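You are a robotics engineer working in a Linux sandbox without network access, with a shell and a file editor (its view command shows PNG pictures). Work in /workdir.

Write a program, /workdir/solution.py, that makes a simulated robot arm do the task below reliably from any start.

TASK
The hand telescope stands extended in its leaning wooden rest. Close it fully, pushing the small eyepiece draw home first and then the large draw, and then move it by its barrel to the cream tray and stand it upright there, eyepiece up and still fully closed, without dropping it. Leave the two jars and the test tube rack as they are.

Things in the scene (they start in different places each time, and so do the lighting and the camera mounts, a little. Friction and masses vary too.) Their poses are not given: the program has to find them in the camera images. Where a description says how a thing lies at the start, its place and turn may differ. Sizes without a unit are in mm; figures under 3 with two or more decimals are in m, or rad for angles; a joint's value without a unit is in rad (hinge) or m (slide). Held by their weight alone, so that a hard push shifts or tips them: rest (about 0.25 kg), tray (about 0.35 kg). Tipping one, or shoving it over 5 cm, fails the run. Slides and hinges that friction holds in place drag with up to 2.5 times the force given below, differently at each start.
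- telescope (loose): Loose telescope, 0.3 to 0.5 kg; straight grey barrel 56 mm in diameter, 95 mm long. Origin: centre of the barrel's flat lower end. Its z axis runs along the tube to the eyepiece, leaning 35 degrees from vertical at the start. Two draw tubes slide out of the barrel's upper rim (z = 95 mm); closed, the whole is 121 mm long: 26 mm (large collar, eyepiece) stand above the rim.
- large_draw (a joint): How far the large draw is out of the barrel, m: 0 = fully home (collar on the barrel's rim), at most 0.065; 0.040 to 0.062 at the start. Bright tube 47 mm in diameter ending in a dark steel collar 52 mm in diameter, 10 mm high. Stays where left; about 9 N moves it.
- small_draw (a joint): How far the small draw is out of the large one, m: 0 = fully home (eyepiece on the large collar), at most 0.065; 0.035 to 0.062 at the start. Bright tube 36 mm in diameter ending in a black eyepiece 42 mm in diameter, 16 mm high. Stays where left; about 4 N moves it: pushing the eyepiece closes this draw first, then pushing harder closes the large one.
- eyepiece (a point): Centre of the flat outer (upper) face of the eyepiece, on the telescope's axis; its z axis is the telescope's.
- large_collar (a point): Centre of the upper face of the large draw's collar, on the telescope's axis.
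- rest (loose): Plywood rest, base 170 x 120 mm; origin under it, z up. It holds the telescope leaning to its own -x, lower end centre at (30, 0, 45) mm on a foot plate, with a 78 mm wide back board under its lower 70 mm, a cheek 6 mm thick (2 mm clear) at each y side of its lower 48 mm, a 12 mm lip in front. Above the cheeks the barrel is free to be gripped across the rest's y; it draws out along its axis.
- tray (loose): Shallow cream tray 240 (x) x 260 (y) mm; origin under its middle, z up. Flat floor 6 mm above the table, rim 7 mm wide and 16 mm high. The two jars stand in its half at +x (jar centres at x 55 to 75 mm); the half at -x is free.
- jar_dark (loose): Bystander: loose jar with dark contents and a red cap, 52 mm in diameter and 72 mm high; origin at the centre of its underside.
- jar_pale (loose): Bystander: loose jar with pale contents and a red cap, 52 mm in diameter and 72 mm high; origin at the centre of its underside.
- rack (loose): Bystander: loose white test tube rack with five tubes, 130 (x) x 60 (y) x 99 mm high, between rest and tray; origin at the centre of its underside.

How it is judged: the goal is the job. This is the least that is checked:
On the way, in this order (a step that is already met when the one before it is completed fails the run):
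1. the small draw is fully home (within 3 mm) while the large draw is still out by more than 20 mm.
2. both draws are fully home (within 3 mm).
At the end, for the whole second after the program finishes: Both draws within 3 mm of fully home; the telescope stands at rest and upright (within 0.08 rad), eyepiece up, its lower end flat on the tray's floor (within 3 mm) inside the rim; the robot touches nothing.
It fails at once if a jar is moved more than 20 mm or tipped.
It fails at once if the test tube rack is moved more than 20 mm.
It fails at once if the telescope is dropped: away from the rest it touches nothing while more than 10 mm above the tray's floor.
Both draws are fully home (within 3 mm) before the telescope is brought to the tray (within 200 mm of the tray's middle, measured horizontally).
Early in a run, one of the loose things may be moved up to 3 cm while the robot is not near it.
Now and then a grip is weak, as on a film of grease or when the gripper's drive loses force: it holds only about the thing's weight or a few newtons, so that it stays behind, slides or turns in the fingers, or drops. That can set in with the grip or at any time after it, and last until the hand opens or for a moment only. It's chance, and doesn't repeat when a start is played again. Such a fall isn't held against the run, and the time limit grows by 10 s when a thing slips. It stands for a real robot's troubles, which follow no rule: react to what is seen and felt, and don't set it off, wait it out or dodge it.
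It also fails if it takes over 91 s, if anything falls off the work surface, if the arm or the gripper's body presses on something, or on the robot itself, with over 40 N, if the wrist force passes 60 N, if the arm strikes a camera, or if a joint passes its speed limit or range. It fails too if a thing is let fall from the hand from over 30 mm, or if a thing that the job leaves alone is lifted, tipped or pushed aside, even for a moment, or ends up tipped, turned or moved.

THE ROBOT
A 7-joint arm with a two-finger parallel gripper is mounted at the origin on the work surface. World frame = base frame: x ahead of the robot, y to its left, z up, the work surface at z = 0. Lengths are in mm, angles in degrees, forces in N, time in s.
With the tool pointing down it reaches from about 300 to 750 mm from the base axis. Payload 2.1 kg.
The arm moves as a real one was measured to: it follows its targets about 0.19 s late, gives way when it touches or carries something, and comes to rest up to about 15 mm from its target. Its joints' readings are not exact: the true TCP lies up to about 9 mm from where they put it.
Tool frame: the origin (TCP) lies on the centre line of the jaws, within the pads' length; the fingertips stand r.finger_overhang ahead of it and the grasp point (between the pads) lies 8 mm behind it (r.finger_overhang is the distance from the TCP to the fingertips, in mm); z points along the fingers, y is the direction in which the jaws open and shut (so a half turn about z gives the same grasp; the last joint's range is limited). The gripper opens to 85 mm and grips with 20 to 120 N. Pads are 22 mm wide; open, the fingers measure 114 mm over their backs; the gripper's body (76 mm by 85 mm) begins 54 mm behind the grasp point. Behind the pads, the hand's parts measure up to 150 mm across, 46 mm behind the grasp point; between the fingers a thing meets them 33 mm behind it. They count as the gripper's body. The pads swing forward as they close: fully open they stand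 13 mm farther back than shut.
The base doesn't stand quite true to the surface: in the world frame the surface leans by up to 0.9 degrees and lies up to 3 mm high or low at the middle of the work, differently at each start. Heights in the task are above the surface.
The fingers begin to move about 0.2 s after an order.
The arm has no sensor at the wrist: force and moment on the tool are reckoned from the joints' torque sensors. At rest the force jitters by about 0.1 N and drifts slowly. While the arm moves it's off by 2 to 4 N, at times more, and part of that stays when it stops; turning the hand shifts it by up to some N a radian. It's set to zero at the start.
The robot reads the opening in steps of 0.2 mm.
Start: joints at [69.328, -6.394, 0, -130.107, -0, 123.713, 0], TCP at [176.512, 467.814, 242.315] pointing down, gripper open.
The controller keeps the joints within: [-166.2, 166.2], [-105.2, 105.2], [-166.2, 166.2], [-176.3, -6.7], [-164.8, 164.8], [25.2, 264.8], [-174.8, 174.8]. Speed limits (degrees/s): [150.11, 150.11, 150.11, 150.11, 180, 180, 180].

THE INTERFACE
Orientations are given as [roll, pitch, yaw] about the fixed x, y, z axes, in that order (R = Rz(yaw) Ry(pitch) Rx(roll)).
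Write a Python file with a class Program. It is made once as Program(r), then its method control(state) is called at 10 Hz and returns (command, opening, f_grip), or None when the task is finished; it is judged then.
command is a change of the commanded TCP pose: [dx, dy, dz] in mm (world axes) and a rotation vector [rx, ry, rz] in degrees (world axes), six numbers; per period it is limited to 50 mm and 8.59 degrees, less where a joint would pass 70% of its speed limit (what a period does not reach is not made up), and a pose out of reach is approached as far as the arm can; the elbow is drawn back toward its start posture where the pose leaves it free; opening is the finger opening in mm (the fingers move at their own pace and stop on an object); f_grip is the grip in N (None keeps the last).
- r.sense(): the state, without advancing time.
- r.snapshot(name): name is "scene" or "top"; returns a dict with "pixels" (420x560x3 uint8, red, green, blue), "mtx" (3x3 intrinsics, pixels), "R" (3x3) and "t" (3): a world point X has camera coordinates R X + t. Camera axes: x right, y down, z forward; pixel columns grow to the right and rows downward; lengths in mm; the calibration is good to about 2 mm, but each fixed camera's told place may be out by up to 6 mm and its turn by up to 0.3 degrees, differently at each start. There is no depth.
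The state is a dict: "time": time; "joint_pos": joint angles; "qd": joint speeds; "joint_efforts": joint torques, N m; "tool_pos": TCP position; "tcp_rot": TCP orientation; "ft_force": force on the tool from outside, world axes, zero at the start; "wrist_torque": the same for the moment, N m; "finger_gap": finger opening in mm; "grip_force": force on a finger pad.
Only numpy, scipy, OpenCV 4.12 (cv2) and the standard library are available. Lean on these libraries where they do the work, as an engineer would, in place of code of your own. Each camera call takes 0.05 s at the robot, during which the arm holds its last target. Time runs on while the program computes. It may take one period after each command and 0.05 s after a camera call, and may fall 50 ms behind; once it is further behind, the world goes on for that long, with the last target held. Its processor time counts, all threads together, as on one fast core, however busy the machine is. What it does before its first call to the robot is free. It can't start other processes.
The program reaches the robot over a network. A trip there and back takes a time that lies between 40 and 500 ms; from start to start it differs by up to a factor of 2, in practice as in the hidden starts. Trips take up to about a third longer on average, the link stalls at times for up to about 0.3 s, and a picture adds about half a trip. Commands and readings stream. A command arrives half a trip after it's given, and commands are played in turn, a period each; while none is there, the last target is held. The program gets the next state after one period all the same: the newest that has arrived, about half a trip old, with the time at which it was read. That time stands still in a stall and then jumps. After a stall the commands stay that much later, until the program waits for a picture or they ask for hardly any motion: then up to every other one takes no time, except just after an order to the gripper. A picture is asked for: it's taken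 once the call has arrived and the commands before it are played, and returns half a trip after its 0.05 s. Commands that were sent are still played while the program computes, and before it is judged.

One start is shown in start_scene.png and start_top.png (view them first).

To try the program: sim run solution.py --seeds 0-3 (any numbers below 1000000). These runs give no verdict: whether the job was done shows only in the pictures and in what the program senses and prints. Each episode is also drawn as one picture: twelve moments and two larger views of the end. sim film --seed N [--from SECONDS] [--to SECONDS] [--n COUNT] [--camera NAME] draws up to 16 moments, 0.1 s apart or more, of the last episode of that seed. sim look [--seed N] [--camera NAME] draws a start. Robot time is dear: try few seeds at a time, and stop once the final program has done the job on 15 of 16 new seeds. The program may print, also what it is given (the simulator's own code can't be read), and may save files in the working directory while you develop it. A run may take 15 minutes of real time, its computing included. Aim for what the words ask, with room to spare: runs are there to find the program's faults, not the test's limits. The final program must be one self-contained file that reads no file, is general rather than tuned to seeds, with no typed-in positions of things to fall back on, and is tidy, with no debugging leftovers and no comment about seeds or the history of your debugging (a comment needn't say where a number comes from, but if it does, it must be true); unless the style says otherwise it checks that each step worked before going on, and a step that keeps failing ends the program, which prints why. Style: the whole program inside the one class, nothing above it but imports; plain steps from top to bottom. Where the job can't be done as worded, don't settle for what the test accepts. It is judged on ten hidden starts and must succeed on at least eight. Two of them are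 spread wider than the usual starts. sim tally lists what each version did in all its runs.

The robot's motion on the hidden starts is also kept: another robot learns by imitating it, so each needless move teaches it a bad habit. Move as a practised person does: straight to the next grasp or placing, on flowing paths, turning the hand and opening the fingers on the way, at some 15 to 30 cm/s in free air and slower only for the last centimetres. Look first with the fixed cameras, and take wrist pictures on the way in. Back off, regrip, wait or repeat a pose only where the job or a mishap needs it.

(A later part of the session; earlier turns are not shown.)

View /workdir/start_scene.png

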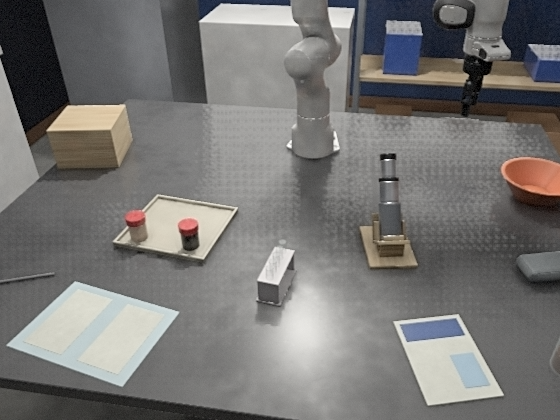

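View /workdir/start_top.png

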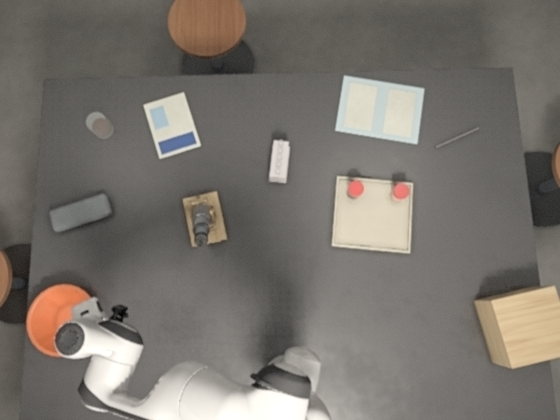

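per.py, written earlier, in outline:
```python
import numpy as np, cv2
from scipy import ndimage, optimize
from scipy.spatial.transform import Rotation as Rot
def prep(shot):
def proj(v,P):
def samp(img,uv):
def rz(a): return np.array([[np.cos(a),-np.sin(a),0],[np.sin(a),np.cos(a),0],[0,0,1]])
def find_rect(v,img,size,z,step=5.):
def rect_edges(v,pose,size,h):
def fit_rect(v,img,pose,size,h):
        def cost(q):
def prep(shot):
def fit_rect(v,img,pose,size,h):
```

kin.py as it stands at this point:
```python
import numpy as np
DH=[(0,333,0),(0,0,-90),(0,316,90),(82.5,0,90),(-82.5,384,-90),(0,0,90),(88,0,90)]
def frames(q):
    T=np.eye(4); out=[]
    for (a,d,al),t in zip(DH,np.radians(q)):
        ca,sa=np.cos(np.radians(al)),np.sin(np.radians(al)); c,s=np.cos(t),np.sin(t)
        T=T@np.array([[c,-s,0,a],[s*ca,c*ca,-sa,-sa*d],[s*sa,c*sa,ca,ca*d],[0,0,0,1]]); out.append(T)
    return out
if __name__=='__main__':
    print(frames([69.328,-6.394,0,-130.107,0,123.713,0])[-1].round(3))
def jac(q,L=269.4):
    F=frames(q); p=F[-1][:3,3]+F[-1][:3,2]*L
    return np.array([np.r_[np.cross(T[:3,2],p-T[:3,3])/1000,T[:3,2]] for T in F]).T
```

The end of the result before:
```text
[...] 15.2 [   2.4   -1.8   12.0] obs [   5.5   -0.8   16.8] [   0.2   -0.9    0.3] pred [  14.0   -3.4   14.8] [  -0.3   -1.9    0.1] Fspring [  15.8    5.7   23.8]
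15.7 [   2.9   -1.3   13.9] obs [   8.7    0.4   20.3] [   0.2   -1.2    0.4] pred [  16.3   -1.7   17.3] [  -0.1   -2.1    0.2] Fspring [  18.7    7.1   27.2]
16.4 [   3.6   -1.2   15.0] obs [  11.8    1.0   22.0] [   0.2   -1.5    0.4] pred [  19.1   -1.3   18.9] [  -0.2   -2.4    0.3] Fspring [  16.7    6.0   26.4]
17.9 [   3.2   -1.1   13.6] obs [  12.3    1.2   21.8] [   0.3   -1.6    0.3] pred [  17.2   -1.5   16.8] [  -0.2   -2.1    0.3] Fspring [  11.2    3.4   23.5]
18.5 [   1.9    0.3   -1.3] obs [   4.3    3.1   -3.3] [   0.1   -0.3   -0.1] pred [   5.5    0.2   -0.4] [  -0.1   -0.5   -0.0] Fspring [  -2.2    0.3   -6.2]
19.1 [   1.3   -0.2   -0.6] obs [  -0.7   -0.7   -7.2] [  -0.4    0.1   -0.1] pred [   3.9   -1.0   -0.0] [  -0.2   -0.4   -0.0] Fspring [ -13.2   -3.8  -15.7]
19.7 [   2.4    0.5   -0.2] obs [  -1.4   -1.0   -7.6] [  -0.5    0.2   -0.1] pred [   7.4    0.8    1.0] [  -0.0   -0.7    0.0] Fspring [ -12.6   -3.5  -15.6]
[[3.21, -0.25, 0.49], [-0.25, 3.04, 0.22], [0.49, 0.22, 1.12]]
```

```bash
cd /workdir; cat >> per.py <<'E'

def rest_frame(p):
    R=rz(p[2]); ax=R@[-np.sin(LEAN),0,np.cos(LEAN)]
    return np.r_[p[:2],0]+R@[30,0,45], np.c_[np.cross(R[:,1],ax),R[:,1],ax]
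def draws(v,foot,ax):
    to=v['eye']-foot; to-=ax*(to@ax); to/=np.linalg.norm(to); side=np.cross(ax,to)
    a=np.radians(np.linspace(-45,45,9)); ring=np.outer(np.cos(a),to)+np.outer(np.sin(a),side)
    h=np.arange(60,280,.5)
    def prof(r): return np.median(samp(v['log'],proj(v,foot+h[:,None,None]*ax+r*ring)),axis=1)
    def mean(p,a,b): 
        c=np.r_[0,np.cumsum(p)]; return (np.interp(b,np.r_[h,280],c)-np.interp(a,np.r_[h,280],c))/(2*(b-a))
    L,S=np.meshgrid(np.arange(-5,68,.5),np.arange(-1,68,.5),indexing='ij')
    pc,pe=prof(25),prof(20)
    top=121+L+S
    sc=mean(pc,88+L,95+L)-mean(pc,95+L,105+L)+ (mean(pe,top,top+6)-mean(pe,top-8,top))*.7
    gap=np.clip(S/6,0,1)
    sc=sc+gap*(mean(pe,top-23,top-16)-mean(pe,top-16,top-8))*.7+gap*(mean(pe,106+L,112+L)-mean(pc,97+L,104+L))*.5
    k=sc.argmax(); return L.flat[k],S.flat[k],sc.flat[k]
def hand_parts(gap):
    th=0.713-np.arcsin((gap/2-5.3)/57.15); c,s=np.cos(th),np.sin(th)
    def sw(y,z): return np.array([y*c-z*s,y*s+z*c])
    inner=np.array([12.7,-90]); outer=np.array([30.6,-96.5])
    knuckle=inner+sw(37.2,43); elbow=outer+sw(31.5,-4.1); joint=outer+sw(37.6,43)
    pad=np.array([gap/2+6,knuckle[1]+8])
    bars=[(inner,knuckle,5,19),(outer,elbow,7,10),(elbow,joint,6,13),(joint,knuckle,6,9),(pad,pad+[-1,32],5.5,11)]
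    parts=[]
    a=np.arange(12)*np.pi/6; o=np.c_[np.cos(a),np.sin(a)]
    for p,q,r,w in bars:
        yz=np.vstack([p+r*o,q+r*o])
        for sg in(-1,1): parts.append(np.vstack([np.c_[np.full(24,x),yz*[sg,1]] for x in(-w,w)]))
    parts.append(np.vstack([np.c_[o*38,np.full(12,z)] for z in(-158,-120)]))
    parts.append(np.vstack([np.c_[o*r,np.full(12,z)] for r,z in(((34,38),-120),((30,42),-98),((28,20),-76))]))
    return parts
def find_hand(v,st,dbg=None):
    R=Rot.from_euler('xyz',st['tcp_rot'],degrees=True).as_matrix(); p=st['tool_pos']
    polys=[proj(v,P@R.T+p) for P in hand_parts(min(st['finger_gap'],85))]
    allp=np.vstack(polys); lo=np.floor(allp.min(0))-5; size=(np.ceil(allp.max(0))+5-lo).astype(int); k=3; m=10
    mask=np.zeros(size[::-1]*k,np.uint8)
    for P in polys: cv2.fillConvexPoly(mask,cv2.convexHull(np.round((P-lo)*k*16).astype(np.int32)),1,shift=4)
    mf=mask.astype(np.float32); ker=cv2.GaussianBlur(mf,(0,0),1.5)-cv2.GaussianBlur(mf,(0,0),7)
    img=cv2.warpAffine(v['log'],np.array([[1/k,0,lo[0]-m],[0,1/k,lo[1]-m]]),tuple((size+2*m)*k),flags=cv2.INTER_LINEAR|cv2.WARP_INVERSE_MAP,borderMode=cv2.BORDER_REPLICATE)
    img=np.minimum(img,np.percentile(img,60))
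    sc=cv2.matchTemplate(-img,ker,cv2.TM_CCOEFF_NORMED)
    _,best,_,at=cv2.minMaxLoc(sc); sh=np.array(at)/k-m
    if dbg is not None:
        im=cv2.warpAffine(v['pixels'],np.array([[1/k,0,lo[0]+sh[0]],[0,1/k,lo[1]+sh[1]]]),(330,330),flags=cv2.INTER_CUBIC|cv2.WARP_INVERSE_MAP)
        cv2.drawContours(im,cv2.findContours(mask,cv2.RETR_LIST,cv2.CHAIN_APPROX_NONE)[0],-1,(255,0,0),1); dbg.append(im)
    depth=(v['R']@p+v['t'])[2]
    return best,sh*depth/v['mtx'][0,0]
E
cat > t4.py <<'E'
from per import *
import pickle,sys,glob
np.set_printoptions(precision=1,suppress=True,linewidth=200,formatter={'float':lambda x:'%6.1f'%x})
for i in range(24):
    d=pickle.load(open(f'data/s{i}.pkl','rb'))
    T,S=prep(d['top']),prep(d['scene'])
    s,p=find_rect(T,T['wood'],(170,120),10)
    a,pt=fit_rect(T,T['warm'],p,(170,120),10); b,ps=fit_rect(S,S['warm'],pt,(170,120),10)
    f,B=rest_frame(ps)
    s,k=find_rect(T,np.clip(T['grey']-4*abs(T['warm']),0,255)/100,(130,60),70)
    print(i,np.array(draws(S,f,B[:,2])),'rack %.2f'%s,k*[1,1,57.3])
dbg=[]
for fn in glob.glob('data/e_*'):
    log,pics=pickle.load(open(fn,'rb'))
    T=prep(pics[0]['top']); _,p=find_rect(T,T['wood'],(170,120),10)
    for d in pics[1:]:
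        v=prep(d['scene']); _,q=fit_rect(v,v['warm'],p,(170,120),10);_,q=fit_rect(v,v['warm'],q,(170,120),10)
        f,B=rest_frame(q)
        print(find_hand(v,d['state'],dbg),draws(v,f,B[:,2]))
cv2.imwrite('all.png',cv2.resize(np.vstack([np.hstack(dbg[:3]),np.hstack(dbg[3:6])])[:,:,::-1],None,fx=1.6,fy=1.6))
E
python3 t4.py
cat > t5.py <<'E'
from kin import *
from per import *
from scipy.spatial.transform import Slerp
np.set_printoptions(precision=1,suppress=True,linewidth=200,formatter={'float':lambda x:'%5.0f'%x})
q0=np.array([69.328,-6.394,0,-130.107,0,123.713,0])
def fk(q):
    T=frames(q)[-1]; return T[:3,3]+T[:3,2]*269.4,Rot.from_matrix(T[:3,:3])
def go(q,p,R,n,k=.05):
    p0,R0=fk(q); sl=Slerp([0,1],Rot.concatenate([R0,R])); out=[]
    c0=np.array([np.hypot(*p0[:2]),np.arctan2(p0[1],p0[0]),p0[2]]);c1=np.array([np.hypot(*p[:2]),np.arctan2(p[1],p[0]),p[2]])
    for u in np.linspace(0,1,n)[1:]:
        c=c0+(c1-c0)*u; pp=np.array([c[0]*np.cos(c[1]),c[0]*np.sin(c[1]),c[2]])
        J=jac(q); q=q+(np.eye(7)-np.linalg.pinv(J)@J)@(q0-q)*k
        for _ in range(2):
            a,A=fk(q); J=jac(q); e=np.r_[(pp-a)/1000,(sl(u)*A.inv()).as_rotvec()]
            q=q+np.degrees(J.T@np.linalg.solve(J@J.T+1e-4*np.eye(6),e))
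        out.append(q)
    return q,np.abs(np.diff(out,axis=0)).max()*10
def tool(yaw,lean): return Rot.from_euler('z',yaw)*Rot.from_euler('y',-lean,degrees=True)*Rot.from_euler('x',np.pi)
for x,y,yaw in [(481.5,-290,-38),(618,269,-2),(480,100,12),(450,120,15),(470,300,60),(470,-300,-60),(470,300,-60),(470,-300,60),(700,300,-60),(700,-300,60),(700,100,60),(720,-100,0),(470,100,-60),(470,-100,60)]:
    f,B=rest_frame([x,y,np.radians(yaw)]); ax=B[:,2]; ya=np.radians(yaw)
    q1,v1=go(q0,f+ax*290,tool(ya,18),30); q2,v2=go(q1,f+ax*132,tool(ya,18),40); q3,v3=go(q2,f+ax*140,tool(ya,35),10); q4,v4=go(q3,f+ax*77,tool(ya,35),15)
    print(x,y,yaw,q1,q3,q4,np.array([v1,v2,v3,v4]))
E
python3 t5.py
```

View /workdir/all.png

```text
0 [  58.5   52.5    1.8] rack 1.02 [ 635.0    5.0  -12.0]
1 [  49.0   61.5    1.3] rack 1.00 [ 660.0  -30.0    0.0]
2 [  61.0   56.5    1.5] rack 1.17 [ 710.0   35.0    0.0]
3 [  46.0   43.0    1.4] rack 1.02 [ 700.0   10.0    0.0]
4 [  56.0   39.0    1.8] rack 0.95 [ 625.0   15.0    0.0]
5 [  61.0   35.5    1.9] rack 1.09 [ 705.0  -30.0    0.0]
6 [  46.0   48.5    1.7] rack 0.97 [ 725.0  -10.0    0.0]
7 [  56.5   35.0    1.5] rack 1.00 [ 665.0  -30.0    0.0]
8 [  47.0   42.0    1.5] rack 0.80 [ 660.0  -35.0  -12.0]
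9 [  61.0   61.5    1.3] rack 1.05 [ 620.0   45.0    0.0]
10 [  47.5   61.0    1.6] rack 0.98 [ 635.0  -10.0    0.0]
11 [  55.0   46.5    1.7] rack 0.83 [ 690.0  -25.0    0.0]
12 [  61.5   58.5    1.3] rack 1.03 [ 615.0  -35.0   18.0]
13 [  62.0   49.5    1.5] rack 0.93 [ 700.0    5.0  -12.0]
14 [  51.5   46.0    1.2] rack 0.92 [ 680.0  -25.0    0.0]
15 [  50.5   61.0    1.5] rack 0.92 [ 645.0    0.0    0.0]
16 [  52.0   46.0    1.6] rack 0.93 [ 675.0  -40.0   12.0]
17 [  53.5   47.0    1.7] rack 0.80 [ 730.0   10.0  -12.0]
18 [  59.0   34.0    1.7] rack 0.91 [ 705.0   -5.0    0.0]
19 [  60.0   47.5    2.2] rack 0.94 [ 675.0   45.0    0.0]
20 [  54.0   39.0    1.9] rack 0.94 [ 650.0    0.0   12.0]
21 [  51.5   34.5    1.3] rack 0.69 [ 745.0   25.0    0.0]
22 [  41.5   49.5    1.0] rack 1.04 [ 800.0   25.0    0.0]
23 [  53.0   57.5    1.4] rack 0.85 [ 700.0   95.0    0.0]
(0.2700372040271759, array([   0.0,   -8.1])) (np.float64(61.5), np.float64(35.0), np.float64(1.926588912237258))
(0.2933323383331299, array([  -2.7,   -6.3])) (np.float64(2.0), np.float64(19.5), np.float64(1.287835330054873))
(0.29135122895240784, array([  -2.7,   -6.4])) (np.float64(1.5), np.float64(-1.0), np.float64(1.542356581914992))
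(0.15151089429855347, array([   1.6,   -8.1])) (np.float64(56.0), np.float64(39.0), np.float64(1.8199052719842814))
(0.34664544463157654, array([   3.2,   -7.9])) (np.float64(14.0), np.float64(41.0), np.float64(1.3621022723969958))
(0.3855231702327728, array([   2.4,   -7.2])) (np.float64(1.0), np.float64(-1.0), np.float64(1.2561133793422155))
481.5 -290 -38 [    3   -39   -30  -154   -32   133    33] [   -7    -2   -34  -147   -98   181    95] [  -31    12    -6  -132  -131   181   132] [   29    15   159    50]
618 269 -2 [   46    -9   -13  -131   -18   136    47] [   74    17   -50  -133   -42   173    71] [   68    30   -44  -129   -18   181    54] [   16     7    51    18]
480 100 12 [   27   -53   -16  -165   -18   130    13] [   -1   -14     6  -173   -21   195    16] [   15     4    -4  -166    -1   205     1] [   20    10    53    30]
450 120 15 [   29   -60   -14  -168   -17   127    13] [    6   -19     3  -178   -19   194    13] [   19     1    -4  -171    -0   207     0] [   24    11    38    24]
470 300 60 [   49   -33   -29  -150    -6   135   -34] [   68    -6   -37  -149    73   166   -99] [   60     9   -27  -140    94   162  -114] [   12    14    68    20]
470 -300 -60 [    7   -31   -25  -149   -33   129    63] [    6    -5   -36  -149   -79   160   102] [   10    11   -45  -140   -88   172   115] [   27     9    60    13]
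470 300 -60 [   63    10   -10  -104   -15   106   118] [   74    21   -26  -113   -27   117   125] [   75    25   -31  -117   -26   126   124] [   44     6    16     7]
470 -300 60 [   -3    17   -55  -102    30   101  -127] [  -22    22   -31  -111    46   107  -136] [  -22    25   -27  -115    50   114  -138] [   56    13    18     5]
700 300 -60 [   51    50   -24   -45     1    91    94] [   58    54   -35   -65    -8   110    98] [   56    58   -35   -68    -7   117    98] [   87    11    12     5]
700 -300 60 [  -30    50   -22   -43    34    87  -105] [  -38    50     0   -64    36   105  -110] [  -35    52     1   -67    37   111  -111] [  110    12    13     5]
700 100 60 [   26    11   -35  -107    27   120   -82] [    4    22    -8  -111    54   137  -102] [    6    30    -6  -107    59   142  -104] [   33     6    27     6]
720 -100 0 [   31    -5   -41  -127    -0   141   -10] [    1    18    -4  -125    53   176   -55] [   -8    29     5  -116    52   180   -56] [   16     9    62     8]
470 100 -60 [   41   -15    -3  -134   -21   115   107] [   43    -1   -11  -141   -47   128   126] [   45     6   -19  -142   -52   137   129] [   39     6    25     7]
470 -100 60 [   31   -34   -62  -134   -13   117   -80] [   55   -44   -90  -144   -15   140   -82] [   67   -47  -101  -145   -22   149   -77] [   30    10    19     9]
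```

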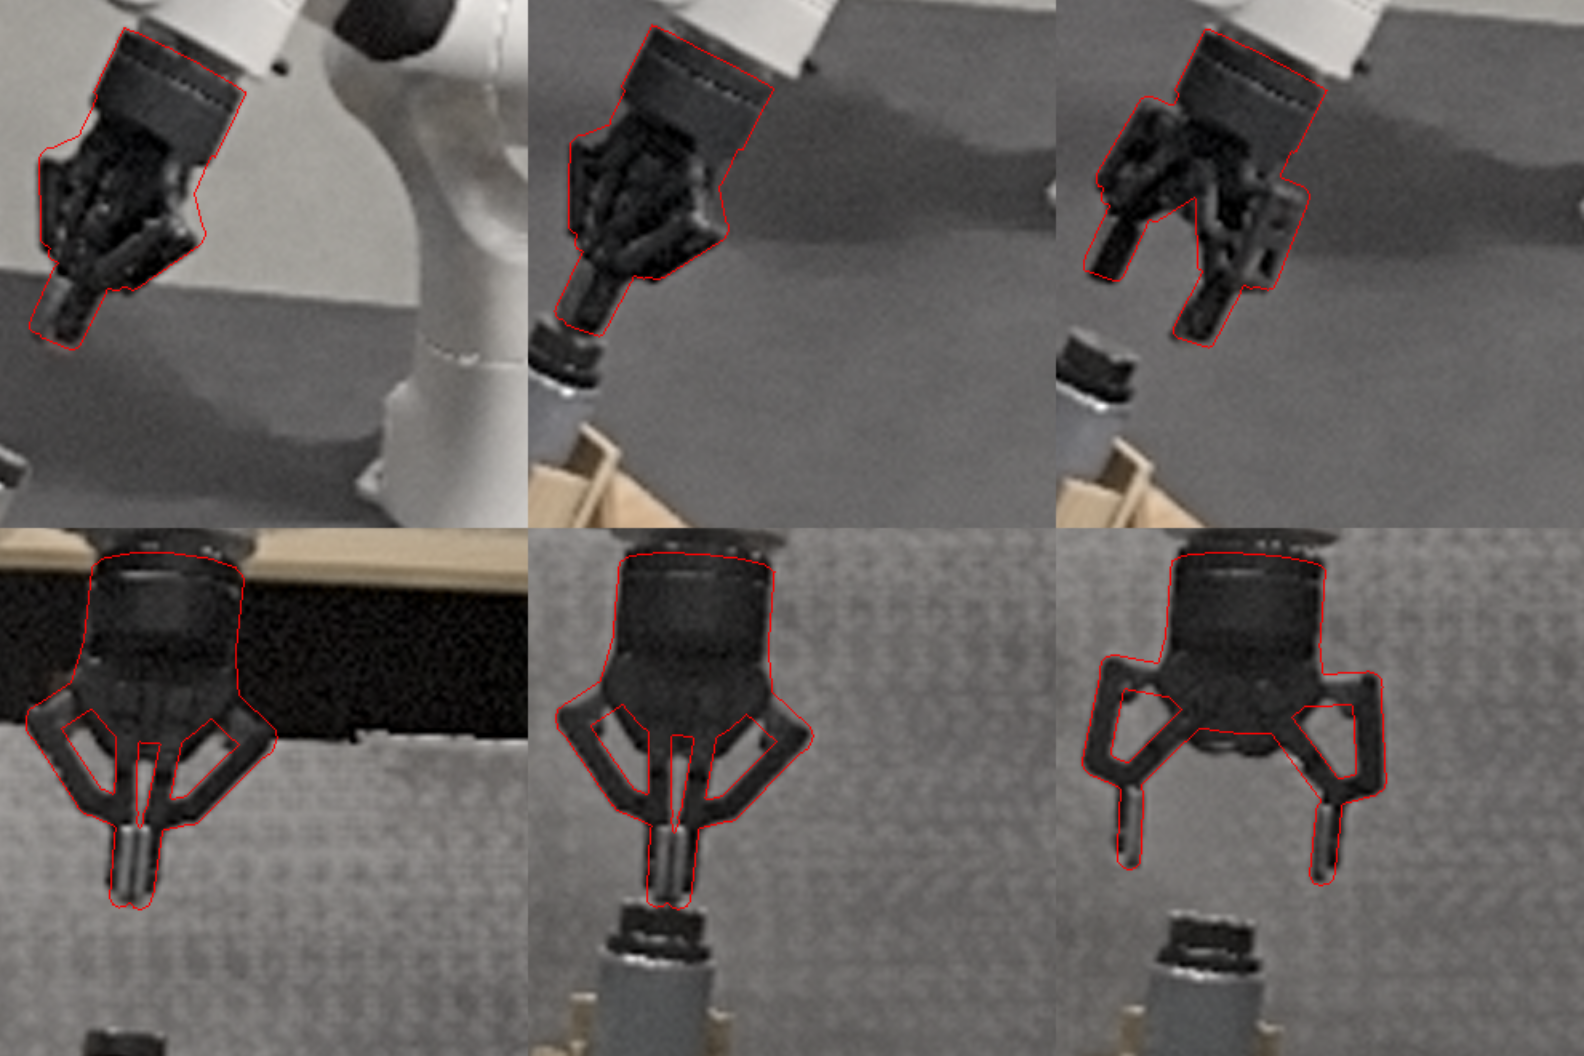

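```bash
cd /workdir; cat > solution.py <<'E'
import cv2
import numpy as np
from scipy import ndimage, optimize
from scipy.spatial.transform import Rotation, Slerp


class Program:
    """Close the telescope in its rest, then stand it on the tray. Units: mm, N, s, rad."""

    class Stop(Exception):
        """A step kept failing; the message says why."""

    DT = 0.1
    UP = np.array([0.0, 0.0, 1.0])
    LEAN = np.radians(35)
    BARREL_DIAMETER, BARREL_LENGTH, CLOSED_LENGTH = 56.0, 95.0, 121.0
    REST_BASE, TRAY, RACK = (170, 120, 10), (240, 260, 16), (130, 60, 70)
    TRAY_FLOOR = 6.0
    TRAY_SPOT = np.array([-52.0, 0.0, TRAY_FLOOR])
    GRIP_HEIGHT = 77.0       # TCP above the barrel's lower end when gripping from the eyepiece end
    GRIP_FORCE = 80.0
    HOVER = 40.0             # fingertips above the eyepiece before a push
    OPEN, SHUT = 85.0, 0.0

    # Arm: links (a, d, alpha in degrees), and the springs that describe how it gives way.
    LINKS = ((0, 333, 0), (0, 0, -90), (0, 316, 90), (82.5, 0, 90), (-82.5, 384, -90), (0, 0, 90), (88, 0, 90))
    FLANGE, TOOL = 107.0, 269.4
    JOINT_SPRINGS = np.diag([40.0, 30, 50, 25, 35, 25, 10])
    FLANGE_SPRINGS = np.diag([400.0, 400, 400, 15, 15, 15])

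    def __init__(self, r):
        self.r = r
        self.state = r.sense()
        self.pos, self.rot = self.measured()         # where the hand is meant to be
        self.sent_pos, self.sent_rot = self.pos, self.rot
        self.sent = [(self.pos, self.rot)] * 10      # the latest commanded poses
        self.trim = np.zeros(6)                      # how far the arm falls short of its command
        self.opening = self.OPEN
        self.steps = self.job()

    def control(self, state):
        self.state = state
        try:
            return next(self.steps, None)
        except self.Stop as why:
            print("Stopped:", why)
            return None

    # ------------------------------------------------------------------ the job

    def job(self):
        self.survey()
        yield from self.reach_eyepiece()
        yield from self.close_telescope()
        yield from self.grip_barrel()
        yield from self.carry()
        yield from self.set_down()

    def survey(self):
        """Find everything with both fixed cameras."""
        top, scene = self.look("top"), self.look("scene")
        self.first_views = top, scene
        self.first_jars = self.find_jars(top)
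        rest = self.find_box(top, "wood", self.REST_BASE, (0, 0), 850)
        tray = self.find_box(top, "cream", self.TRAY, self.first_jars.mean(0), 130)
        rack = self.find_box(top, "white", self.RACK, (rest[:2] + tray[:2]) / 2, 300)
        to_jars = self.first_jars.mean(0) - tray[:2]
        tray[2] += np.pi / 2 * np.round((np.arctan2(to_jars[1], to_jars[0]) - tray[2]) / (np.pi / 2))
        rest, tray = self.fit_box(top, rest, self.REST_BASE), self.fit_box(top, tray, self.TRAY)
        self.first_rest = self.fit_box(scene, rest, self.REST_BASE)
        self.first_rack = rack
        self.first_tray = np.r_[self.fuse(tray, self.fit_box(scene, tray, self.TRAY)), tray[2]]
        # Things are followed in the scene camera; shift takes its coordinates to the arm's.
        self.shift = self.fuse(rest, self.first_rest) - np.r_[self.first_rest[:2], 0]
        self.see_in_rest(scene)
        self.see_bystanders(scene)

    def reach_eyepiece(self):
        """Swing over to the eyepiece, shutting the fingers on the way, and look again from there."""
        self.opening = self.SHUT
        pos, rot = self.push_pose(self.length() + self.HOVER)
        yield from self.follow(self.swing(pos + 25 * self.UP, rot) + [(pos, rot, 120)])
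        scene = self.look("scene")
        self.see_hand(scene)
        self.see_in_rest(scene)
        pos, rot = self.push_pose(self.length() + self.HOVER)
        if np.linalg.norm(pos - self.pos) > 15:
            yield from self.follow([(pos, rot, 120)])

    def close_telescope(self):
        yield from self.push_draws()
        scene = self.look("scene")
        self.see_hand(scene)
        self.see_in_rest(scene)
        self.see_bystanders(scene)

    def push_draws(self):
        """Push the eyepiece with the fingertips: the small draw goes home, then the large one.

        A push straight along the leaning axis would shove the rest over the table, so the fingertips
        also bear towards the back board, which turns the force nearly vertical.
        """
        across, _, axis = self.frame.T
        bear = 0.4 * across[2] / np.sin(self.LEAN)
        direction = axis + bear * across
        height = (self.tip(self.pos, self.rot) - self.foot) @ axis
        start, _ = self.push_pose(height)
        offset, approach = self.pos - start, height - self.length() - 8

        # Come down to the eyepiece, joining its axis.
        while height > self.length():
            height = max(height - 70 * self.DT, self.length())
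            pos, rot = self.push_pose(height)
            yield self.step(pos + offset * np.clip((height - self.length() - 8) / approach, 0, 1), rot)
        zero = self.state["ft_force"] @ axis

        small_home = self.CLOSED_LENGTH + self.large
        force, felt, drift, contact = 0.0, 0.0, np.zeros(2), None
        stages = [(small_home, 5.0)] * (self.small > 3) + [(self.CLOSED_LENGTH, 14.0)] * (self.large > 3)

        def press():
            nonlocal felt, drift, contact, tip
            tip = (self.tip(*self.measured()) - self.foot) @ self.frame
            felt += 0.6 * (self.state["ft_force"] @ axis - zero - felt)
            if contact is None and felt > 2.5:
                contact = tip[:2]
            if contact is not None:
                drift += 0.4 * (tip[:2] - contact - drift)
            pos, rot = self.push_pose(height)
            return self.step(pos - 0.7 * self.frame[:, :2] @ drift, rot, load=force * direction, learn=False)

        tip = None
        for home, usual in stages:
            for force in np.linspace(force, max(force + 1, usual), 4)[1:]:
                yield press()
            ticks = 0
            while height > (end := home - 0.7 * max(drift[0], 0)):
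                ticks += 1
                height = max(height - (35 if ticks < 6 else 55) * self.DT, end)
                if ticks > 5:
                    force += 0.3 * (felt - force)
                yield press()

        # Lean on it until it pushes back harder than the draw drags and moves no further.
        drag, tips = max(force, felt), []
        for tick in range(40):
            force = min(force + 1.5, drag + 5)
            tips.append(tip[2])
            if tick >= 4 and felt > drag + 3 and tips[-3] - tips[-1] < 1.0:
                break
            if tick >= 8 and felt < drag + 4:
                height -= 10 * self.DT
            yield press()
        else:
            raise self.Stop("the draws never came to a stop")

        # Ease off and open the fingers just above the eyepiece.
        for force, height in zip(np.linspace(force, 0, 5)[1:], np.linspace(height, tip[2] + 8, 5)[1:]):
            yield press()
        self.opening = self.OPEN
        self.pos = self.foot + self.frame @ np.r_[0, tip[1], tip[2] + self.r.finger_overhang + 8]
        self.pos = self.pos + across * (tip[0] - self.TIP_PLACE)
        for tick in range(7):
            yield self.step(self.pos, self.hand_rotation(self.grip_lean()), learn=tick > 4)

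    TIP_PLACE = 11.0

    def grip_barrel(self):
        """Slide the open fingers down past the eyepiece and grip the barrel above the cheeks."""
        axis = self.frame[:, 2]
        rot = self.hand_rotation(self.grip_lean())
        grip = self.foot + self.GRIP_HEIGHT * axis
        yield from self.follow([(grip + 42 * axis, rot, 60), (grip, rot, 70)])
        for _ in range(10):
            if np.linalg.norm(self.state["tool_pos"] - grip) < 6:
                break
            yield self.step(grip, rot)
        self.opening = self.SHUT
        for _ in range(15):
            yield self.step(grip, rot, learn=self.state["finger_gap"] > 75)
            if self.state["grip_force"] > 20:
                break
        self.in_hand = rot.inv().apply(self.foot - grip), rot.inv() * Rotation.from_matrix(self.frame)

    def carry(self):
        """Draw the telescope out of the rest and take it round the rack to the tray, turning it upright."""
        leaning = Rotation.from_matrix(self.frame)
        upright = Rotation.from_euler("z", self.yaw)
        turn = Slerp([0, 1], Rotation.concatenate([leaning, upright]))
        out = self.foot + 22 * self.frame[:, 2]
        clear = np.r_[out[:2], 125]
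        path = [(out, leaning, 70), (clear, turn(0.4), 160)]
        line = self.way_round(clear[:2], self.spot[:2])
        run = np.r_[0, np.cumsum(np.linalg.norm(np.diff(line, axis=0), axis=1))]
        heights = np.interp(run, [0, min(110, run[-1] / 2), run[-1]], [125, 125, self.spot[2] + 55])
        for xy, z, s in list(zip(line, heights, run / run[-1]))[1:]:
            path.append((np.r_[xy, z], turn(min(0.4 + s, 1)), 240))
        path.append((self.spot + 22 * self.UP, upright, 90))
        yield from self.follow([self.hand_for(foot, rot) + (speed,) for foot, rot, speed in path], end_speed=True)

    def set_down(self):
        """Lower the telescope until the tray takes it, let go and draw the hand up."""
        floor = self.hand_for(self.spot, Rotation.from_euler("z", self.yaw))[0][2]
        zero, heights = self.state["ft_force"][2], []
        pos = self.pos.copy()
        for tick in range(45):
            heights.append(self.state["tool_pos"][2])
            if tick < 4:
                zero = self.state["ft_force"][2]
            behind = heights[-1] - pos[2]
            if tick > 5 and behind > 8 and heights[-3] - heights[-1] < 1.0 and self.state["ft_force"][2] - zero > 2.5:
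                break
            pos = pos - self.UP * self.DT * (35 if pos[2] > floor - 8 else 10)
            yield self.step(pos, self.rot, learn=pos[2] > floor)
        else:
            raise self.Stop("felt no tray under the telescope")
        self.opening = self.OPEN
        pos = np.r_[pos[:2], heights[-1] - 4]
        for _ in range(5):
            yield self.step(pos, self.rot, learn=False)
        yield from self.follow([(pos + 90 * self.UP, self.rot, 150)])
        scene = self.look("scene")

    # ------------------------------------------------------------------ poses

    def length(self):
        return self.CLOSED_LENGTH + self.large + self.small

    def hand_rotation(self, lean):
        """Fingers down and leaning the way the telescope does, jaws across the rest."""
        return Rotation.from_euler("xyz", [np.pi, -lean, self.yaw])

    def grip_lean(self):
        """The telescope's lean, or less where that would fold the arm up against itself."""
        pos = self.foot + 145 * self.frame[:, 2]
        for lean in np.arccos(self.frame[2, 2]) - np.radians(np.arange(0, 13, 2)):
            z = self.hand_rotation(lean).apply(self.UP)
            wrist = pos - self.TOOL * z - [0, 0, self.LINKS[0][1]]
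            outward = wrist - z * (wrist @ z)
            if np.linalg.norm(wrist - self.LINKS[6][0] * outward / np.linalg.norm(outward)) > 220:
                break
        return lean

    def tip(self, pos, rot):
        """The edge of the shut fingertips that bears on the eyepiece."""
        return pos + rot.apply([11, 0, self.r.finger_overhang])

    def push_pose(self, height):
        """Hand pose with the fingertips that far up the telescope's axis; steeper when higher, for reach."""
        lean = self.grip_lean() * np.interp(height, [self.CLOSED_LENGTH, 260], [0.95, 0.6])
        rot = self.hand_rotation(lean)
        return self.foot + self.frame @ [self.TIP_PLACE, 0, height] - self.tip(0, rot), rot

    def hand_for(self, foot, rot):
        """Hand pose that puts the held telescope's lower end at foot, turned to rot."""
        place, turn = self.in_hand
        hand = rot * turn.inv()
        return foot - hand.apply(place), hand

    def swing(self, pos, rot):
        """Waypoints on an arc about the robot's base that rises early to its final height."""
        a, b = self.pos, pos
        turn = Slerp([0, 1], Rotation.concatenate([self.rot, rot]))
        path = []
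        for s in np.linspace(0, 1, 13)[1:]:
            radius = (1 - s) * np.hypot(*a[:2]) + s * np.hypot(*b[:2])
            angle = (1 - s) * np.arctan2(a[1], a[0]) + s * np.arctan2(b[1], b[0])
            z = a[2] + (b[2] - a[2]) * (1 - (1 - s) ** 3 if b[2] > a[2] else s ** 3)
            path.append((np.array([radius * np.cos(angle), radius * np.sin(angle), z]), turn(s), 280))
        return path

    def way_round(self, start, end):
        """The straightest curve over the table that keeps the telescope off the rack and the jars."""
        s = np.linspace(0, 1, 15)[:, None]
        inward = -(start + end) / np.linalg.norm(start + end)
        for bow in range(0, 201, 10):
            line = start + s * (end - start) + 4 * s * (1 - s) * bow * inward
            room = np.linalg.norm(line[:, None] - self.obstacles, axis=2).min(1)
            if room.min() >= min(100, room[0] - 3, room[-1] - 3):
                break
        return line

    # ------------------------------------------------------------------ motion

    def measured(self):
        return np.array(self.state["tool_pos"]), Rotation.from_euler("xyz", self.state["tcp_rot"], degrees=True)

    def give(self, force):
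        """How far the hand is displaced (mm) and turned (rad) by a force on the TCP."""
        frame, axes, origins = np.eye(4), [], []
        for (a, d, alpha), q in zip(self.LINKS, self.state["joint_pos"]):
            link = np.eye(4)
            link[:3, :3] = Rotation.from_euler("XZ", [alpha, q], degrees=True).as_matrix()
            link[:3, 3] = [a, 0, 0] + d * link[:3, 2]
            frame = frame @ link
            axes.append(frame[:3, 2])
            origins.append(frame[:3, 3])
        flange, tool = (np.c_[np.cross(axes, origins[-1] + reach * axes[-1] - origins) / 1000, axes].T
                        for reach in (self.FLANGE, self.TOOL))
        springs = self.JOINT_SPRINGS + flange.T @ self.FLANGE_SPRINGS @ flange
        return tool @ np.linalg.solve(springs, tool[:3].T @ force) * [1000, 1000, 1000, 1, 1, 1]

    def learn_trim(self):
        """Compare the arm with the commands it is following by now, whatever the link's delay."""
        pos, rot = self.measured()
        errors = np.array([np.r_[p - pos, (q * rot.inv()).as_rotvec()] for p, q in self.sent[-8:-3]])
        travel = np.linalg.norm(errors[0, :3] - errors[-1, :3])
        errors = np.array([np.interp(np.linspace(0, 4, 41), range(5), e) for e in errors.T]).T - self.trim
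        error = errors[np.linalg.norm(errors * [1, 1, 1, 100, 100, 100], axis=1).argmin()]
        limit = np.array([25, 25, 25, 0.1, 0.1, 0.1])
        self.trim = np.clip(self.trim + error * np.interp(travel, [30, 90], [0.3, 0.05]), -limit, limit)

    def step(self, pos, rot, load=None, learn=True):
        """One period's command towards a pose, allowing for an expected load on the hand."""
        self.pos, self.rot = pos, rot
        if learn:
            self.learn_trim()
        extra = self.trim if load is None else self.trim - self.give(load)
        move = pos + extra[:3] - self.sent_pos
        turn = (Rotation.from_rotvec(extra[3:]) * rot * self.sent_rot.inv()).as_rotvec(degrees=True)
        move *= min(1, 45 / (np.linalg.norm(move) + 1e-9))
        turn *= min(1, 8 / (np.linalg.norm(turn) + 1e-9))
        self.sent_pos = self.sent_pos + move
        self.sent_rot = Rotation.from_rotvec(turn, degrees=True) * self.sent_rot
        self.sent = self.sent[1:] + [(self.sent_pos, self.sent_rot)]
        return np.r_[move, turn], self.opening, self.GRIP_FORCE

    def follow(self, waypoints, end_speed=False):
        """Flow through (position, rotation, speed) waypoints with rounded corners and soft ends."""
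        points = np.array([self.pos] + [w[0] for w in waypoints])
        rots = Rotation.concatenate([self.rot] + [w[1] for w in waypoints])
        spans = np.maximum(np.linalg.norm(np.diff(points, axis=0), axis=1) / [w[2] for w in waypoints],
                           (rots[1:] * rots[:-1].inv()).magnitude() / np.radians(60))
        times = np.r_[0, np.cumsum(spans + 1e-3)]
        window = np.linspace(-0.45, 0, 10)
        weights = np.hanning(12)[1:-1] / np.hanning(12).sum()
        turn = Slerp(times, rots)
        for t in np.arange(self.DT, times[-1] + (0.25 if end_speed else 0.48), self.DT):
            near = np.clip(t + window, 0, times[-1])
            pos = np.array([weights @ np.interp(near, times, c) for c in points.T])
            yield self.step(pos, turn(min(weights @ near, times[-1])))

    # ------------------------------------------------------------------ vision

    def look(self, camera):
        """A picture with its calibration and the colour maps that the searches use."""
        view = dict(self.r.snapshot(camera))
        self.state = self.r.sense()
        rgb = cv2.GaussianBlur(view["pixels"].astype(np.float32), (0, 0), 0.7)
        middle = rgb[100:320:4, 100:460:4]
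        rgb /= np.median(middle / (middle.mean(2, keepdims=True) + 1), axis=(0, 1))    # the table is grey
        red, green, blue = cv2.split(rgb)
        grey = (red + green + blue) / 3
        yellow = (red - blue) / (3 * grey + 30)
        view.update(eye=-view["R"].T @ view["t"], grey=grey, shade=np.log(grey + 10), warm=red - blue,
                    wood=np.clip((yellow - 0.02) / 0.08, 0, 1), cream=np.clip(yellow / 0.035, 0, 1),
                    white=np.clip(grey - 4 * abs(red - blue), 0, 255) / 150,
                    red=(red - 2 * green + blue) / (3 * grey + 30))
        return view

    @staticmethod
    def project(view, points):
        rays = (points @ view["R"].T + view["t"]) @ view["mtx"].T
        return rays[..., :2] / rays[..., 2:]

    @staticmethod
    def unproject(view, pixel, z):
        ray = view["R"].T @ np.linalg.solve(view["mtx"], np.r_[pixel, 1])
        return view["eye"] + ray * (z - view["eye"][2]) / ray[2]

    def sample(self, view, colour, points):
        pixels = self.project(view, points)
        return ndimage.map_coordinates(view[colour], [pixels[..., 1], pixels[..., 0]], order=1, mode="nearest")

    def fuse(self, in_top, in_scene):
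        """The point on the table that best agrees with both cameras' lines of sight."""
        weight, total = 2.5 * np.outer(self.UP, self.UP), np.zeros(3)
        for view, pose in zip(self.first_views, (in_top, in_scene)):
            point = np.r_[pose[:2], 0]
            ray = (point - view["eye"]) / np.linalg.norm(point - view["eye"])
            across = np.eye(3) - np.outer(ray, ray)
            weight, total = weight + across, total + across @ point
        return np.linalg.solve(weight, total)

    def find_jars(self, top):
        _, _, stats, centres = cv2.connectedComponentsWithStats((top["red"] > 0.07).astype(np.uint8))
        caps = [self.unproject(top, c, 78)[:2] for c, area in zip(centres, stats[:, 4]) if 90 < area < 420]
        pairs = [(a, b) for i, a in enumerate(caps) for b in caps[:i] if np.linalg.norm(a - b) < 240]
        if not pairs:
            raise self.Stop("cannot see the two jars")
        return np.array(min(pairs, key=lambda pair: np.linalg.norm(pair[0] + pair[1])))

    def find_box(self, top, colour, size, centre, radius):
        """Rough (x, y, yaw) of a rectangle of that colour and size within radius of centre."""
        cell, half = 5.0, np.hypot(*size[:2]) / 2 + 20
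        reach = radius + half
        x, y = np.mgrid[max(centre[0] - reach, 150):centre[0] + reach:cell, centre[1] - reach:centre[1] + reach:cell]
        plan = self.sample(top, colour, np.dstack([x, y, np.full_like(x, size[2])]))
        allowed = (np.hypot(x - centre[0], y - centre[1]) < radius) & (x > 280)
        a, b = np.mgrid[-int(half / cell):int(half / cell) + 1, -int(half / cell):int(half / cell) + 1] * cell
        best, pose = 0.15, None
        for yaw in np.radians(np.arange(-90, 90, 6)):
            c, s = np.cos(yaw), np.sin(yaw)
            out = np.maximum(abs(a * c + b * s) - size[0] / 2, abs(b * c - a * s) - size[1] / 2)
            inside, outside = (out < 0) & (out > -25), (out > 0) & (out < 18)
            score = cv2.filter2D(plan, -1, np.float32(inside / inside.sum() - outside / outside.sum())) * allowed
            k = score.argmax()
            if score.flat[k] > best:
                best, pose = score.flat[k], np.array([x.flat[k], y.flat[k], yaw])
        if pose is None:
            raise self.Stop(f"cannot see a {colour} thing of {size[0]} by {size[1]} mm")
        return pose

    def fit_box(self, view, pose, size):
        """Refine (x, y, yaw) of a warm-coloured slab by fitting its outline to the picture's edges."""
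        def turn(yaw):
            return Rotation.from_euler("z", yaw).as_matrix()

        eye = (view["eye"] - [pose[0], pose[1], 0]) @ turn(pose[2])
        points, normals = [], []
        for normal in np.array([[1, 0, 0], [-1, 0, 0], [0, 1, 0], [0, -1, 0]]):
            along = np.cross(self.UP, normal)
            out, half = abs(normal) @ size / 2, abs(along) @ size / 2
            z = 0 if eye @ normal > out else size[2]
            for s in np.arange(5 - half, half - 4, 4.0):
                points.append(out * normal + s * along + z * self.UP)
                normals.append(normal)
        points, normals = np.array(points), np.array(normals)
        for width in (26, 12, 7):
            steps = np.arange(-width, width + 0.1, 0.5)
            lines = (points[:, None] + steps[:, None] * normals[:, None]) @ turn(pose[2]).T + [pose[0], pose[1], 0]
            fall = -ndimage.gaussian_filter1d(self.sample(view, "warm", lines), 3, axis=1, order=1, mode="nearest")
            at, strength = fall.argmax(1), fall.max(1)
            weight = np.clip(strength / np.percentile(strength, 70), 0, 1) ** 2 * (at > 2) * (at < len(steps) - 3)
            edges = lines[np.arange(len(at)), at]

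            def misfit(q):
                return weight * ((((edges - [q[0], q[1], 0]) @ turn(q[2]) - points) * normals).sum(1) - q[3])

            pose = optimize.least_squares(misfit, [*pose, 0], loss="cauchy", f_scale=width / 8,
                                          x_scale=[1, 1, 0.01, 1]).x[:3]
        return pose

    def moved(self, scene, colour, point, half_width, half_height):
        """How far the thing at point has moved over the table since the first scene picture."""
        first, margin = self.first_views[1], 22
        pixel = self.project(first, point)
        size = 2 * half_width + 1, 2 * half_height + 1
        patch = cv2.getRectSubPix(first[colour], size, tuple(pixel))
        area = cv2.getRectSubPix(scene[colour], (size[0] + 2 * margin, size[1] + 2 * margin), tuple(pixel))
        _, match, _, at = cv2.minMaxLoc(cv2.matchTemplate(area, patch, cv2.TM_CCOEFF_NORMED))
        return (self.unproject(scene, pixel + at - margin, point[2]) - point) * (match > 0.5)

    def see_bystanders(self, scene):
        """Update the place on the tray and the things to keep away from."""
        tray, rack = self.first_tray, self.first_rack
        turn = Rotation.from_euler("z", tray[3])
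        self.spot = tray[:3] + turn.apply(self.TRAY_SPOT) + self.moved(scene, "cream", tray[:3], 60, 40)
        jars = [jar + self.moved(scene, "red", np.r_[jar, 70], 14, 14)[:2] for jar in self.first_jars]
        middle = rack[:2] + self.moved(scene, "white", np.r_[rack[:2], 45], 18, 26)[:2]
        along = np.array([np.cos(rack[2]), np.sin(rack[2])])
        self.obstacles = np.array(jars + [middle + s * along for s in (-45, 0, 45)])

    def see_in_rest(self, scene):
        """Update the telescope's pose from that of its rest, and measure the draws."""
        moved = self.moved(scene, "wood", np.r_[self.first_rest[:2], 20], 32, 28)
        rest = self.fit_box(scene, self.first_rest + moved * [1, 1, 0], self.REST_BASE)
        self.yaw = rest[2]
        self.frame = Rotation.from_euler("xyz", [0, -self.LEAN, self.yaw]).as_matrix()
        foot = np.r_[rest[:2], 0] + Rotation.from_euler("z", self.yaw).apply([30, 0, 45])
        self.large, self.small, self.contrast = self.measure_draws(scene, foot, self.frame[:, 2])
        self.foot = foot + self.shift

    def measure_draws(self, scene, foot, axis):
        """How far the large and the small draw are out, from the dark bands of collar and eyepiece."""
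        side = np.cross(axis, scene["eye"] - foot)
        side /= np.linalg.norm(side)
        angles = np.radians(np.linspace(-45, 45, 9))
        ring = np.outer(np.cos(angles), np.cross(side, axis)) + np.outer(np.sin(angles), side)
        heights = np.arange(60, 280, 0.5)
        shade = np.median(self.sample(scene, "shade", foot + heights[:, None, None] * axis + 23 * ring), axis=1)
        total = np.cumsum(shade) * 0.5

        def band(low, high):
            return (np.interp(high, heights, total) - np.interp(low, heights, total)) / (high - low)

        large, small = np.mgrid[-5:68:0.5, 0:68:0.5]
        collar, end = self.BARREL_LENGTH + large, self.CLOSED_LENGTH + large + small
        score = band(collar - 7, collar) - band(collar, collar + 10) + 0.7 * (band(end, end + 6) - band(end - 8, end))
        score += np.clip(small / 6, 0, 1) * (0.7 * (band(end - 23, end - 16) - band(end - 16, end - 8))
                                             + 0.5 * (band(collar + 11, collar + 17) - band(collar + 2, collar + 9)))
        k = score.argmax()
        return large.flat[k], small.flat[k], score.flat[k]

    def hand_shape(self):
        """The gripper at its present opening, as convex clouds of points in the tool frame."""
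        gap = min(self.state["finger_gap"], self.OPEN)
        swing = 0.713 - np.arcsin((gap / 2 - 5.3) / 57.15)
        turn = np.array([[np.cos(swing), -np.sin(swing)], [np.sin(swing), np.cos(swing)]])
        inner, outer = np.array([12.7, -90]), np.array([30.6, -96.5])
        knuckle, elbow, joint = inner + turn @ [37.2, 43], outer + turn @ [31.5, -4.1], outer + turn @ [37.6, 43]
        pad = np.array([gap / 2 + 6, knuckle[1] + 8])
        circle = np.c_[np.cos(np.arange(12) * np.pi / 6), np.sin(np.arange(12) * np.pi / 6)]
        parts = [np.vstack([np.c_[circle * radii, np.full(12, z)] for radii, z in rings])
                 for rings in (((38, -158), (38, -120)), (((34, 38), -120), ((30, 42), -98), ((28, 20), -70)))]
        for a, b, radius, width in ((inner, knuckle, 5, 19), (outer, elbow, 7, 10), (elbow, joint, 6, 13),
                                    (joint, knuckle, 6, 9), (pad, pad + [-1, 31], 5.5, 11)):
            bar = np.vstack([a + radius * circle, b + radius * circle])
            parts += [np.vstack([np.c_[np.full(24, x), bar * [side, 1]] for x in (-width, width)]) for side in (-1, 1)]
        return parts

    def see_hand(self, scene):
        """Match the black gripper's outline; where it shows tells how camera and joint readings disagree."""
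        pos, rot = self.measured()
        outlines = [self.project(scene, rot.apply(part) + pos) for part in self.hand_shape()]
        zoom, margin = 3, 10
        corner = np.floor(np.vstack(outlines).min(0)) - 5
        size = (np.vstack(outlines).max(0) + 6 - corner).astype(int)
        mask = np.zeros(size[::-1] * zoom, np.float32)
        for outline in outlines:
            cv2.fillConvexPoly(mask, cv2.convexHull(np.int32((outline - corner) * zoom * 16)), 1, shift=4)
        pattern = cv2.GaussianBlur(mask, (0, 0), 7) - cv2.GaussianBlur(mask, (0, 0), 1.5)
        area = cv2.warpAffine(scene["shade"], np.c_[np.eye(2) / zoom, corner - margin], (size + 2 * margin) * zoom,
                              flags=cv2.INTER_LINEAR | cv2.WARP_INVERSE_MAP, borderMode=cv2.BORDER_REPLICATE)
        area = np.minimum(area, np.float32(np.percentile(area, 60)))
        _, match, _, at = cv2.minMaxLoc(cv2.matchTemplate(area, pattern, cv2.TM_CCOEFF_NORMED))
        self.match = match
        if match > 0.12:
            ray = (pos - scene["eye"]) / np.linalg.norm(pos - scene["eye"])
            depth = scene["R"][2] @ (pos - scene["eye"])
            seen = (np.array(at) / zoom - margin) * depth / scene["mtx"][0, 0] @ scene["R"][:2]
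            self.shift = ray * ((self.shift + seen) @ ray) - seen
E
cat > dev.py <<'E'
import pickle,time,inspect
exec(open('/workdir/solution.py').read())
Base=Program
np.set_printoptions(precision=1,suppress=True,linewidth=200)
class Program(Base):
    def __init__(s,r):
        s.log=[]; s.pics=[]; s.fn='data/r_%d.pkl'%int(time.time()*1e6); print(s.fn); s.tag=''
        super().__init__(r)
    def save(s): pickle.dump((s.log,s.pics),open(s.fn,'wb'))
    def look(s,c):
        v=super().look(c); s.pics.append(dict(name=c,state=s.state,**{k:v[k] for k in('pixels','mtx','R','t')})); return v
    def see_hand(s,v):
        a=s.shift.copy(); super().see_hand(v); print('  %.1f hand %.2f'%(s.state['time'],getattr(s,'match',0)),a,'->',s.shift)
    def see_in_rest(s,v,*a,**k):
        o=super().see_in_rest(v,*a,**k); print('  %.1f rest'%s.state['time'],s.foot-s.shift,'yaw %.1f'%np.degrees(s.yaw),'L',s.large,'S',s.small,'c %.2f'%getattr(s,'contrast',0)); return o
    def control(s,st):
        out=super().control(st)
        g=s.steps; names=[]
        while g is not None and hasattr(g,'gi_code'): names.append(g.gi_code.co_name); g=g.gi_yieldfrom
        names=[n for n in names if n not in('follow','job')]
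        tag=names[-1] if names else ''
        if tag!=s.tag: print('%.1f %s gap %.1f'%(st['time'],tag,st['finger_gap'])); s.tag=tag
        s.log.append(dict(st,goal=s.pos.copy(),gR=s.rot.as_matrix(),sent=s.sent_pos.copy(),trim=s.trim.copy(),tag=tag,foot=getattr(s,'foot',np.zeros(3)).copy(),frame=getattr(s,'frame',np.eye(3)).copy()))
        if out is None or len(s.log)%25==0: s.save()
        return out
E
cat > run.sh <<'E'
#!/bin/bash
sim run ${2:-dev.py} --seeds $1 > log.txt; awk '/^seed/{s=$2; sub(":","",s)} /data\/r_/{print "mv "$1" data/run"s".pkl"}' log.txt | sh; grep -v 'data/r_\|printed:' log.txt
E
chmod +x run.sh
cat > pl.py <<'E'
import pickle,sys,numpy as np
from scipy.spatial.transform import Rotation as Rot
np.set_printoptions(precision=1,suppress=True,linewidth=220,formatter={'float':lambda x:'%5.1f'%x})
log,pics=pickle.load(open(f'data/run{sys.argv[1]}.pkl','rb')); t0,t1,k=float(sys.argv[2]),float(sys.argv[3]),int(sys.argv[4])
for l in log[::k]:
    if not t0<=l['time']<=t1: continue
    B,f=(l['frame'],l['foot']) if l['tag'] not in('carry','set_down') else (np.eye(3),0)
    R=Rot.from_euler('xyz',l['tcp_rot'],degrees=True)
    print('%5.2f %5s'%(l['time'],l['tag'][:5]),(l['tool_pos']-f)@B,'g',(l['goal']-f)@B,'x',(l['sent']-l['goal'])@B,'F',l['ft_force']@B,'r',(R*Rot.from_matrix(l['gR']).inv()).as_rotvec(degrees=True)@B,'%.1f %.0f'%(l['finger_gap'],l['grip_force']))
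E
python3 - <<'E'
import pickle,numpy as np
from solution import Program
np.set_printoptions(precision=1,suppress=True,linewidth=200)
for i in range(24):
    d=pickle.load(open(f'data/s{i}.pkl','rb'))
    class R:
        finger_overhang=11.
        def sense(s): return d['state']
        def snapshot(s,n): return d[n]
    p=Program(R()); p.survey(); print(i,p.foot,p.shift,p.large,p.small,p.spot,p.first_rack,np.degrees(p.grip_lean()).round())
E
./run.sh 4-5
```

```text
0 [662.9 171.2  48.7] [19.3  0.5  3.7] 58.0 52.5 [ 602.8 -215.4    7.8] [635.8   3.6  -0.2] 35.0
1 [ 545.  -291.7   44.1] [-5.2  4.8 -0.9] 49.0 60.5 [529.3 170.5   4.5] [663.2 -29.1   0. ] 35.0
2 [506.3 107.6  46.1] [ 7.  -1.5  1.1] 60.0 56.5 [ 638.  -168.5    4.8] [710.8  32.    0. ] 35.0
3 [ 491.1 -186.2   44.3] [-4.3 -3.3 -0.7] 45.5 42.0 [431.1 252.7   4.6] [700.    7.3   0. ] 35.0
4 [647.2 268.4  46.5] [ 8.4 -1.   1.5] 56.0 38.0 [ 553.3 -291.3    6.6] [625.1  14.3   0. ] 35.0
5 [ 505.9 -308.9   44.7] [-1.8  2.6 -0.3] 60.5 35.5 [435.8 151.3   5.6] [705.  -27.9   0. ] 35.0
6 [707.3 125.7  44.9] [-0.1 -0.8 -0.1] 45.5 48.5 [ 585.6 -267.8    4.6] [723.7 -10.7   0. ] 35.0
7 [ 595.1 -301.3   46.1] [ 6.3 -0.9  1.1] 55.5 36.5 [463.8 292.3   6.3] [664.7 -29.4   0. ] 35.0
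8 [583.5 295.7  44.4] [-3.7 -0.1 -0.6] 46.5 42.5 [ 583.9 -304.7    4.2] [660.4 -34.   -0.2] 35.0
9 [ 651.2 -106.5   46.4] [8.  0.  1.4] 60.5 61.0 [529.6 238.5   7.1] [621.2  47.1   0. ] 35.0
10 [675.3 175.3  45.3] [ 2.2 -2.1  0.3] 47.5 60.0 [ 450.  -315.6    5.3] [635.4  -6.5   0. ] 35.0
11 [566.6 150.8  44.3] [-4.2  2.7 -0.7] 54.5 47.0 [ 596.1 -221.8    4.3] [694.7 -21.7   0. ] 35.0
12 [ 680.  -204.8   45.5] [2.7 1.9 0.5] 61.0 58.0 [445. 186.   5.] [617.2 -35.1   0.3] 35.0
13 [ 616.3 -110.1   46.4] [7.9 0.7 1.4] 61.5 49.0 [493.7 275.7   6.5] [701.4   7.   -0.2] 35.0
14 [ 542.9 -325.6   45.2] [1.2 0.8 0.2] 51.5 44.5 [469.3 308.4   3.3] [680.  -27.1   0. ] 35.0
15 [651.5 184.1  44.8] [-1.3  1.1 -0.2] 50.0 60.5 [ 477.4 -200.4    4. ] [643.2   2.1   0. ] 35.0
16 [ 604.4 -217.7   44.7] [-1.7 -7.6 -0.3] 51.5 45.5 [431.4 279.5   4.7] [670.  -41.    0.2] 35.0
17 [565.8 194.4  44.5] [-3.5  4.2 -0.5] 53.0 46.5 [ 475.8 -126.7    3. ] [730.    9.8  -0.2] 35.0
18 [ 663.7 -212.2   45. ] [-0.2 -1.  -0. ] 58.5 34.0 [499.5 336.5   3.8] [706.9  -7.1   0. ] 35.0
19 [ 609.1 -339.2   46.7] [9.5 6.7 1.7] 59.0 48.0 [599.8 268.    7.3] [675.5  43.    0. ] 35.0
20 [ 561.7 -169.3   45.5] [ 2.8 -2.4  0.5] 54.0 38.5 [434.5 188.7   4.5] [650.   -0.2   0.2] 35.0
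21 [662.1 206.1  46.9] [9.7 3.6 1.9] 51.0 35.0 [ 542.9 -188.7    6.3] [747.   25.7   0. ] 35.0
22 [ 618.  -126.3   45.7] [ 4.3 -2.9  0.7] 41.5 49.0 [541.1 190.2   5.8] [801.4  24.8   0. ] 35.0
23 [572.6 269.8  46.1] [ 6.9 -4.8  1.1] 52.5 57.0 [ 623.7 -103.5    5.7] [699.6  99.1   0.1] 35.0
seed 4: stopped at 4.46 s: the program stopped with an error, or used up its computing time (4.46 s, 0.29 s of it while the program computed)
  peaks (forces smoothed over 0.04 s; joint_speed as a share of its limit): {'wrist_N': 1.31, 'joint_speed': 0.22}
    Traceback (most recent call last):
      File "/workdir/dev.py", line 17, in control
        out=super().control(st)
      File "<string>", line 44, in control
      File "<string>", line 54, in job
      File "<string>", line 91, in close_telescope
      File "<string>", line 119, in push_draws
    TypeError: can't multiply sequence by non-int of type 'numpy.bool'
      0.8 rest [638.6 269.3  45. ] yaw -1.2 L 55.5 S 38.5 c 1.77
    0.0 reach_eyepiece gap 85.5
      3.5 hand 0.23 [ 8.6 -0.8  1.6] -> [14.4 -1.4 -9.8]
      3.5 rest [639.5 269.2  45. ] yaw -1.1 L 56.0 S 38.0 c 1.80
    3.0 push_draws gap 0.0
seed 5: stopped at 6.08 s: the program stopped with an error, or used up its computing time (6.08 s, 0.19 s of it while the program computed)
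  peaks (forces smoothed over 0.04 s; joint_speed as a share of its limit): {'wrist_N': 1.37, 'joint_speed': 0.23}
    Traceback (most recent call last):
      File "/workdir/dev.py", line 17, in control
        out=super().control(st)
      File "<string>", line 44, in control
      File "<string>", line 54, in job
      File "<string>", line 91, in close_telescope
      File "<string>", line 119, in push_draws
    TypeError: can't multiply sequence by non-int of type 'numpy.bool'
      0.9 rest [ 508.  -311.3   45. ] yaw -37.2 L 60.5 S 35.5 c 1.90
    0.0 reach_eyepiece gap 85.5
      5.2 hand 0.27 [-1.8  2.8 -0.3] -> [  4.    0.7 -10.8]
      5.2 rest [ 507.8 -311.9   45. ] yaw -37.3 L 60.5 S 35.5 c 1.92
    4.7 push_draws gap 0.0
seed 4 drawn, picture: /workdir/pics/film_28_4.png
seed 5 drawn, picture: /workdir/pics/film_28_5.png
2 run
```

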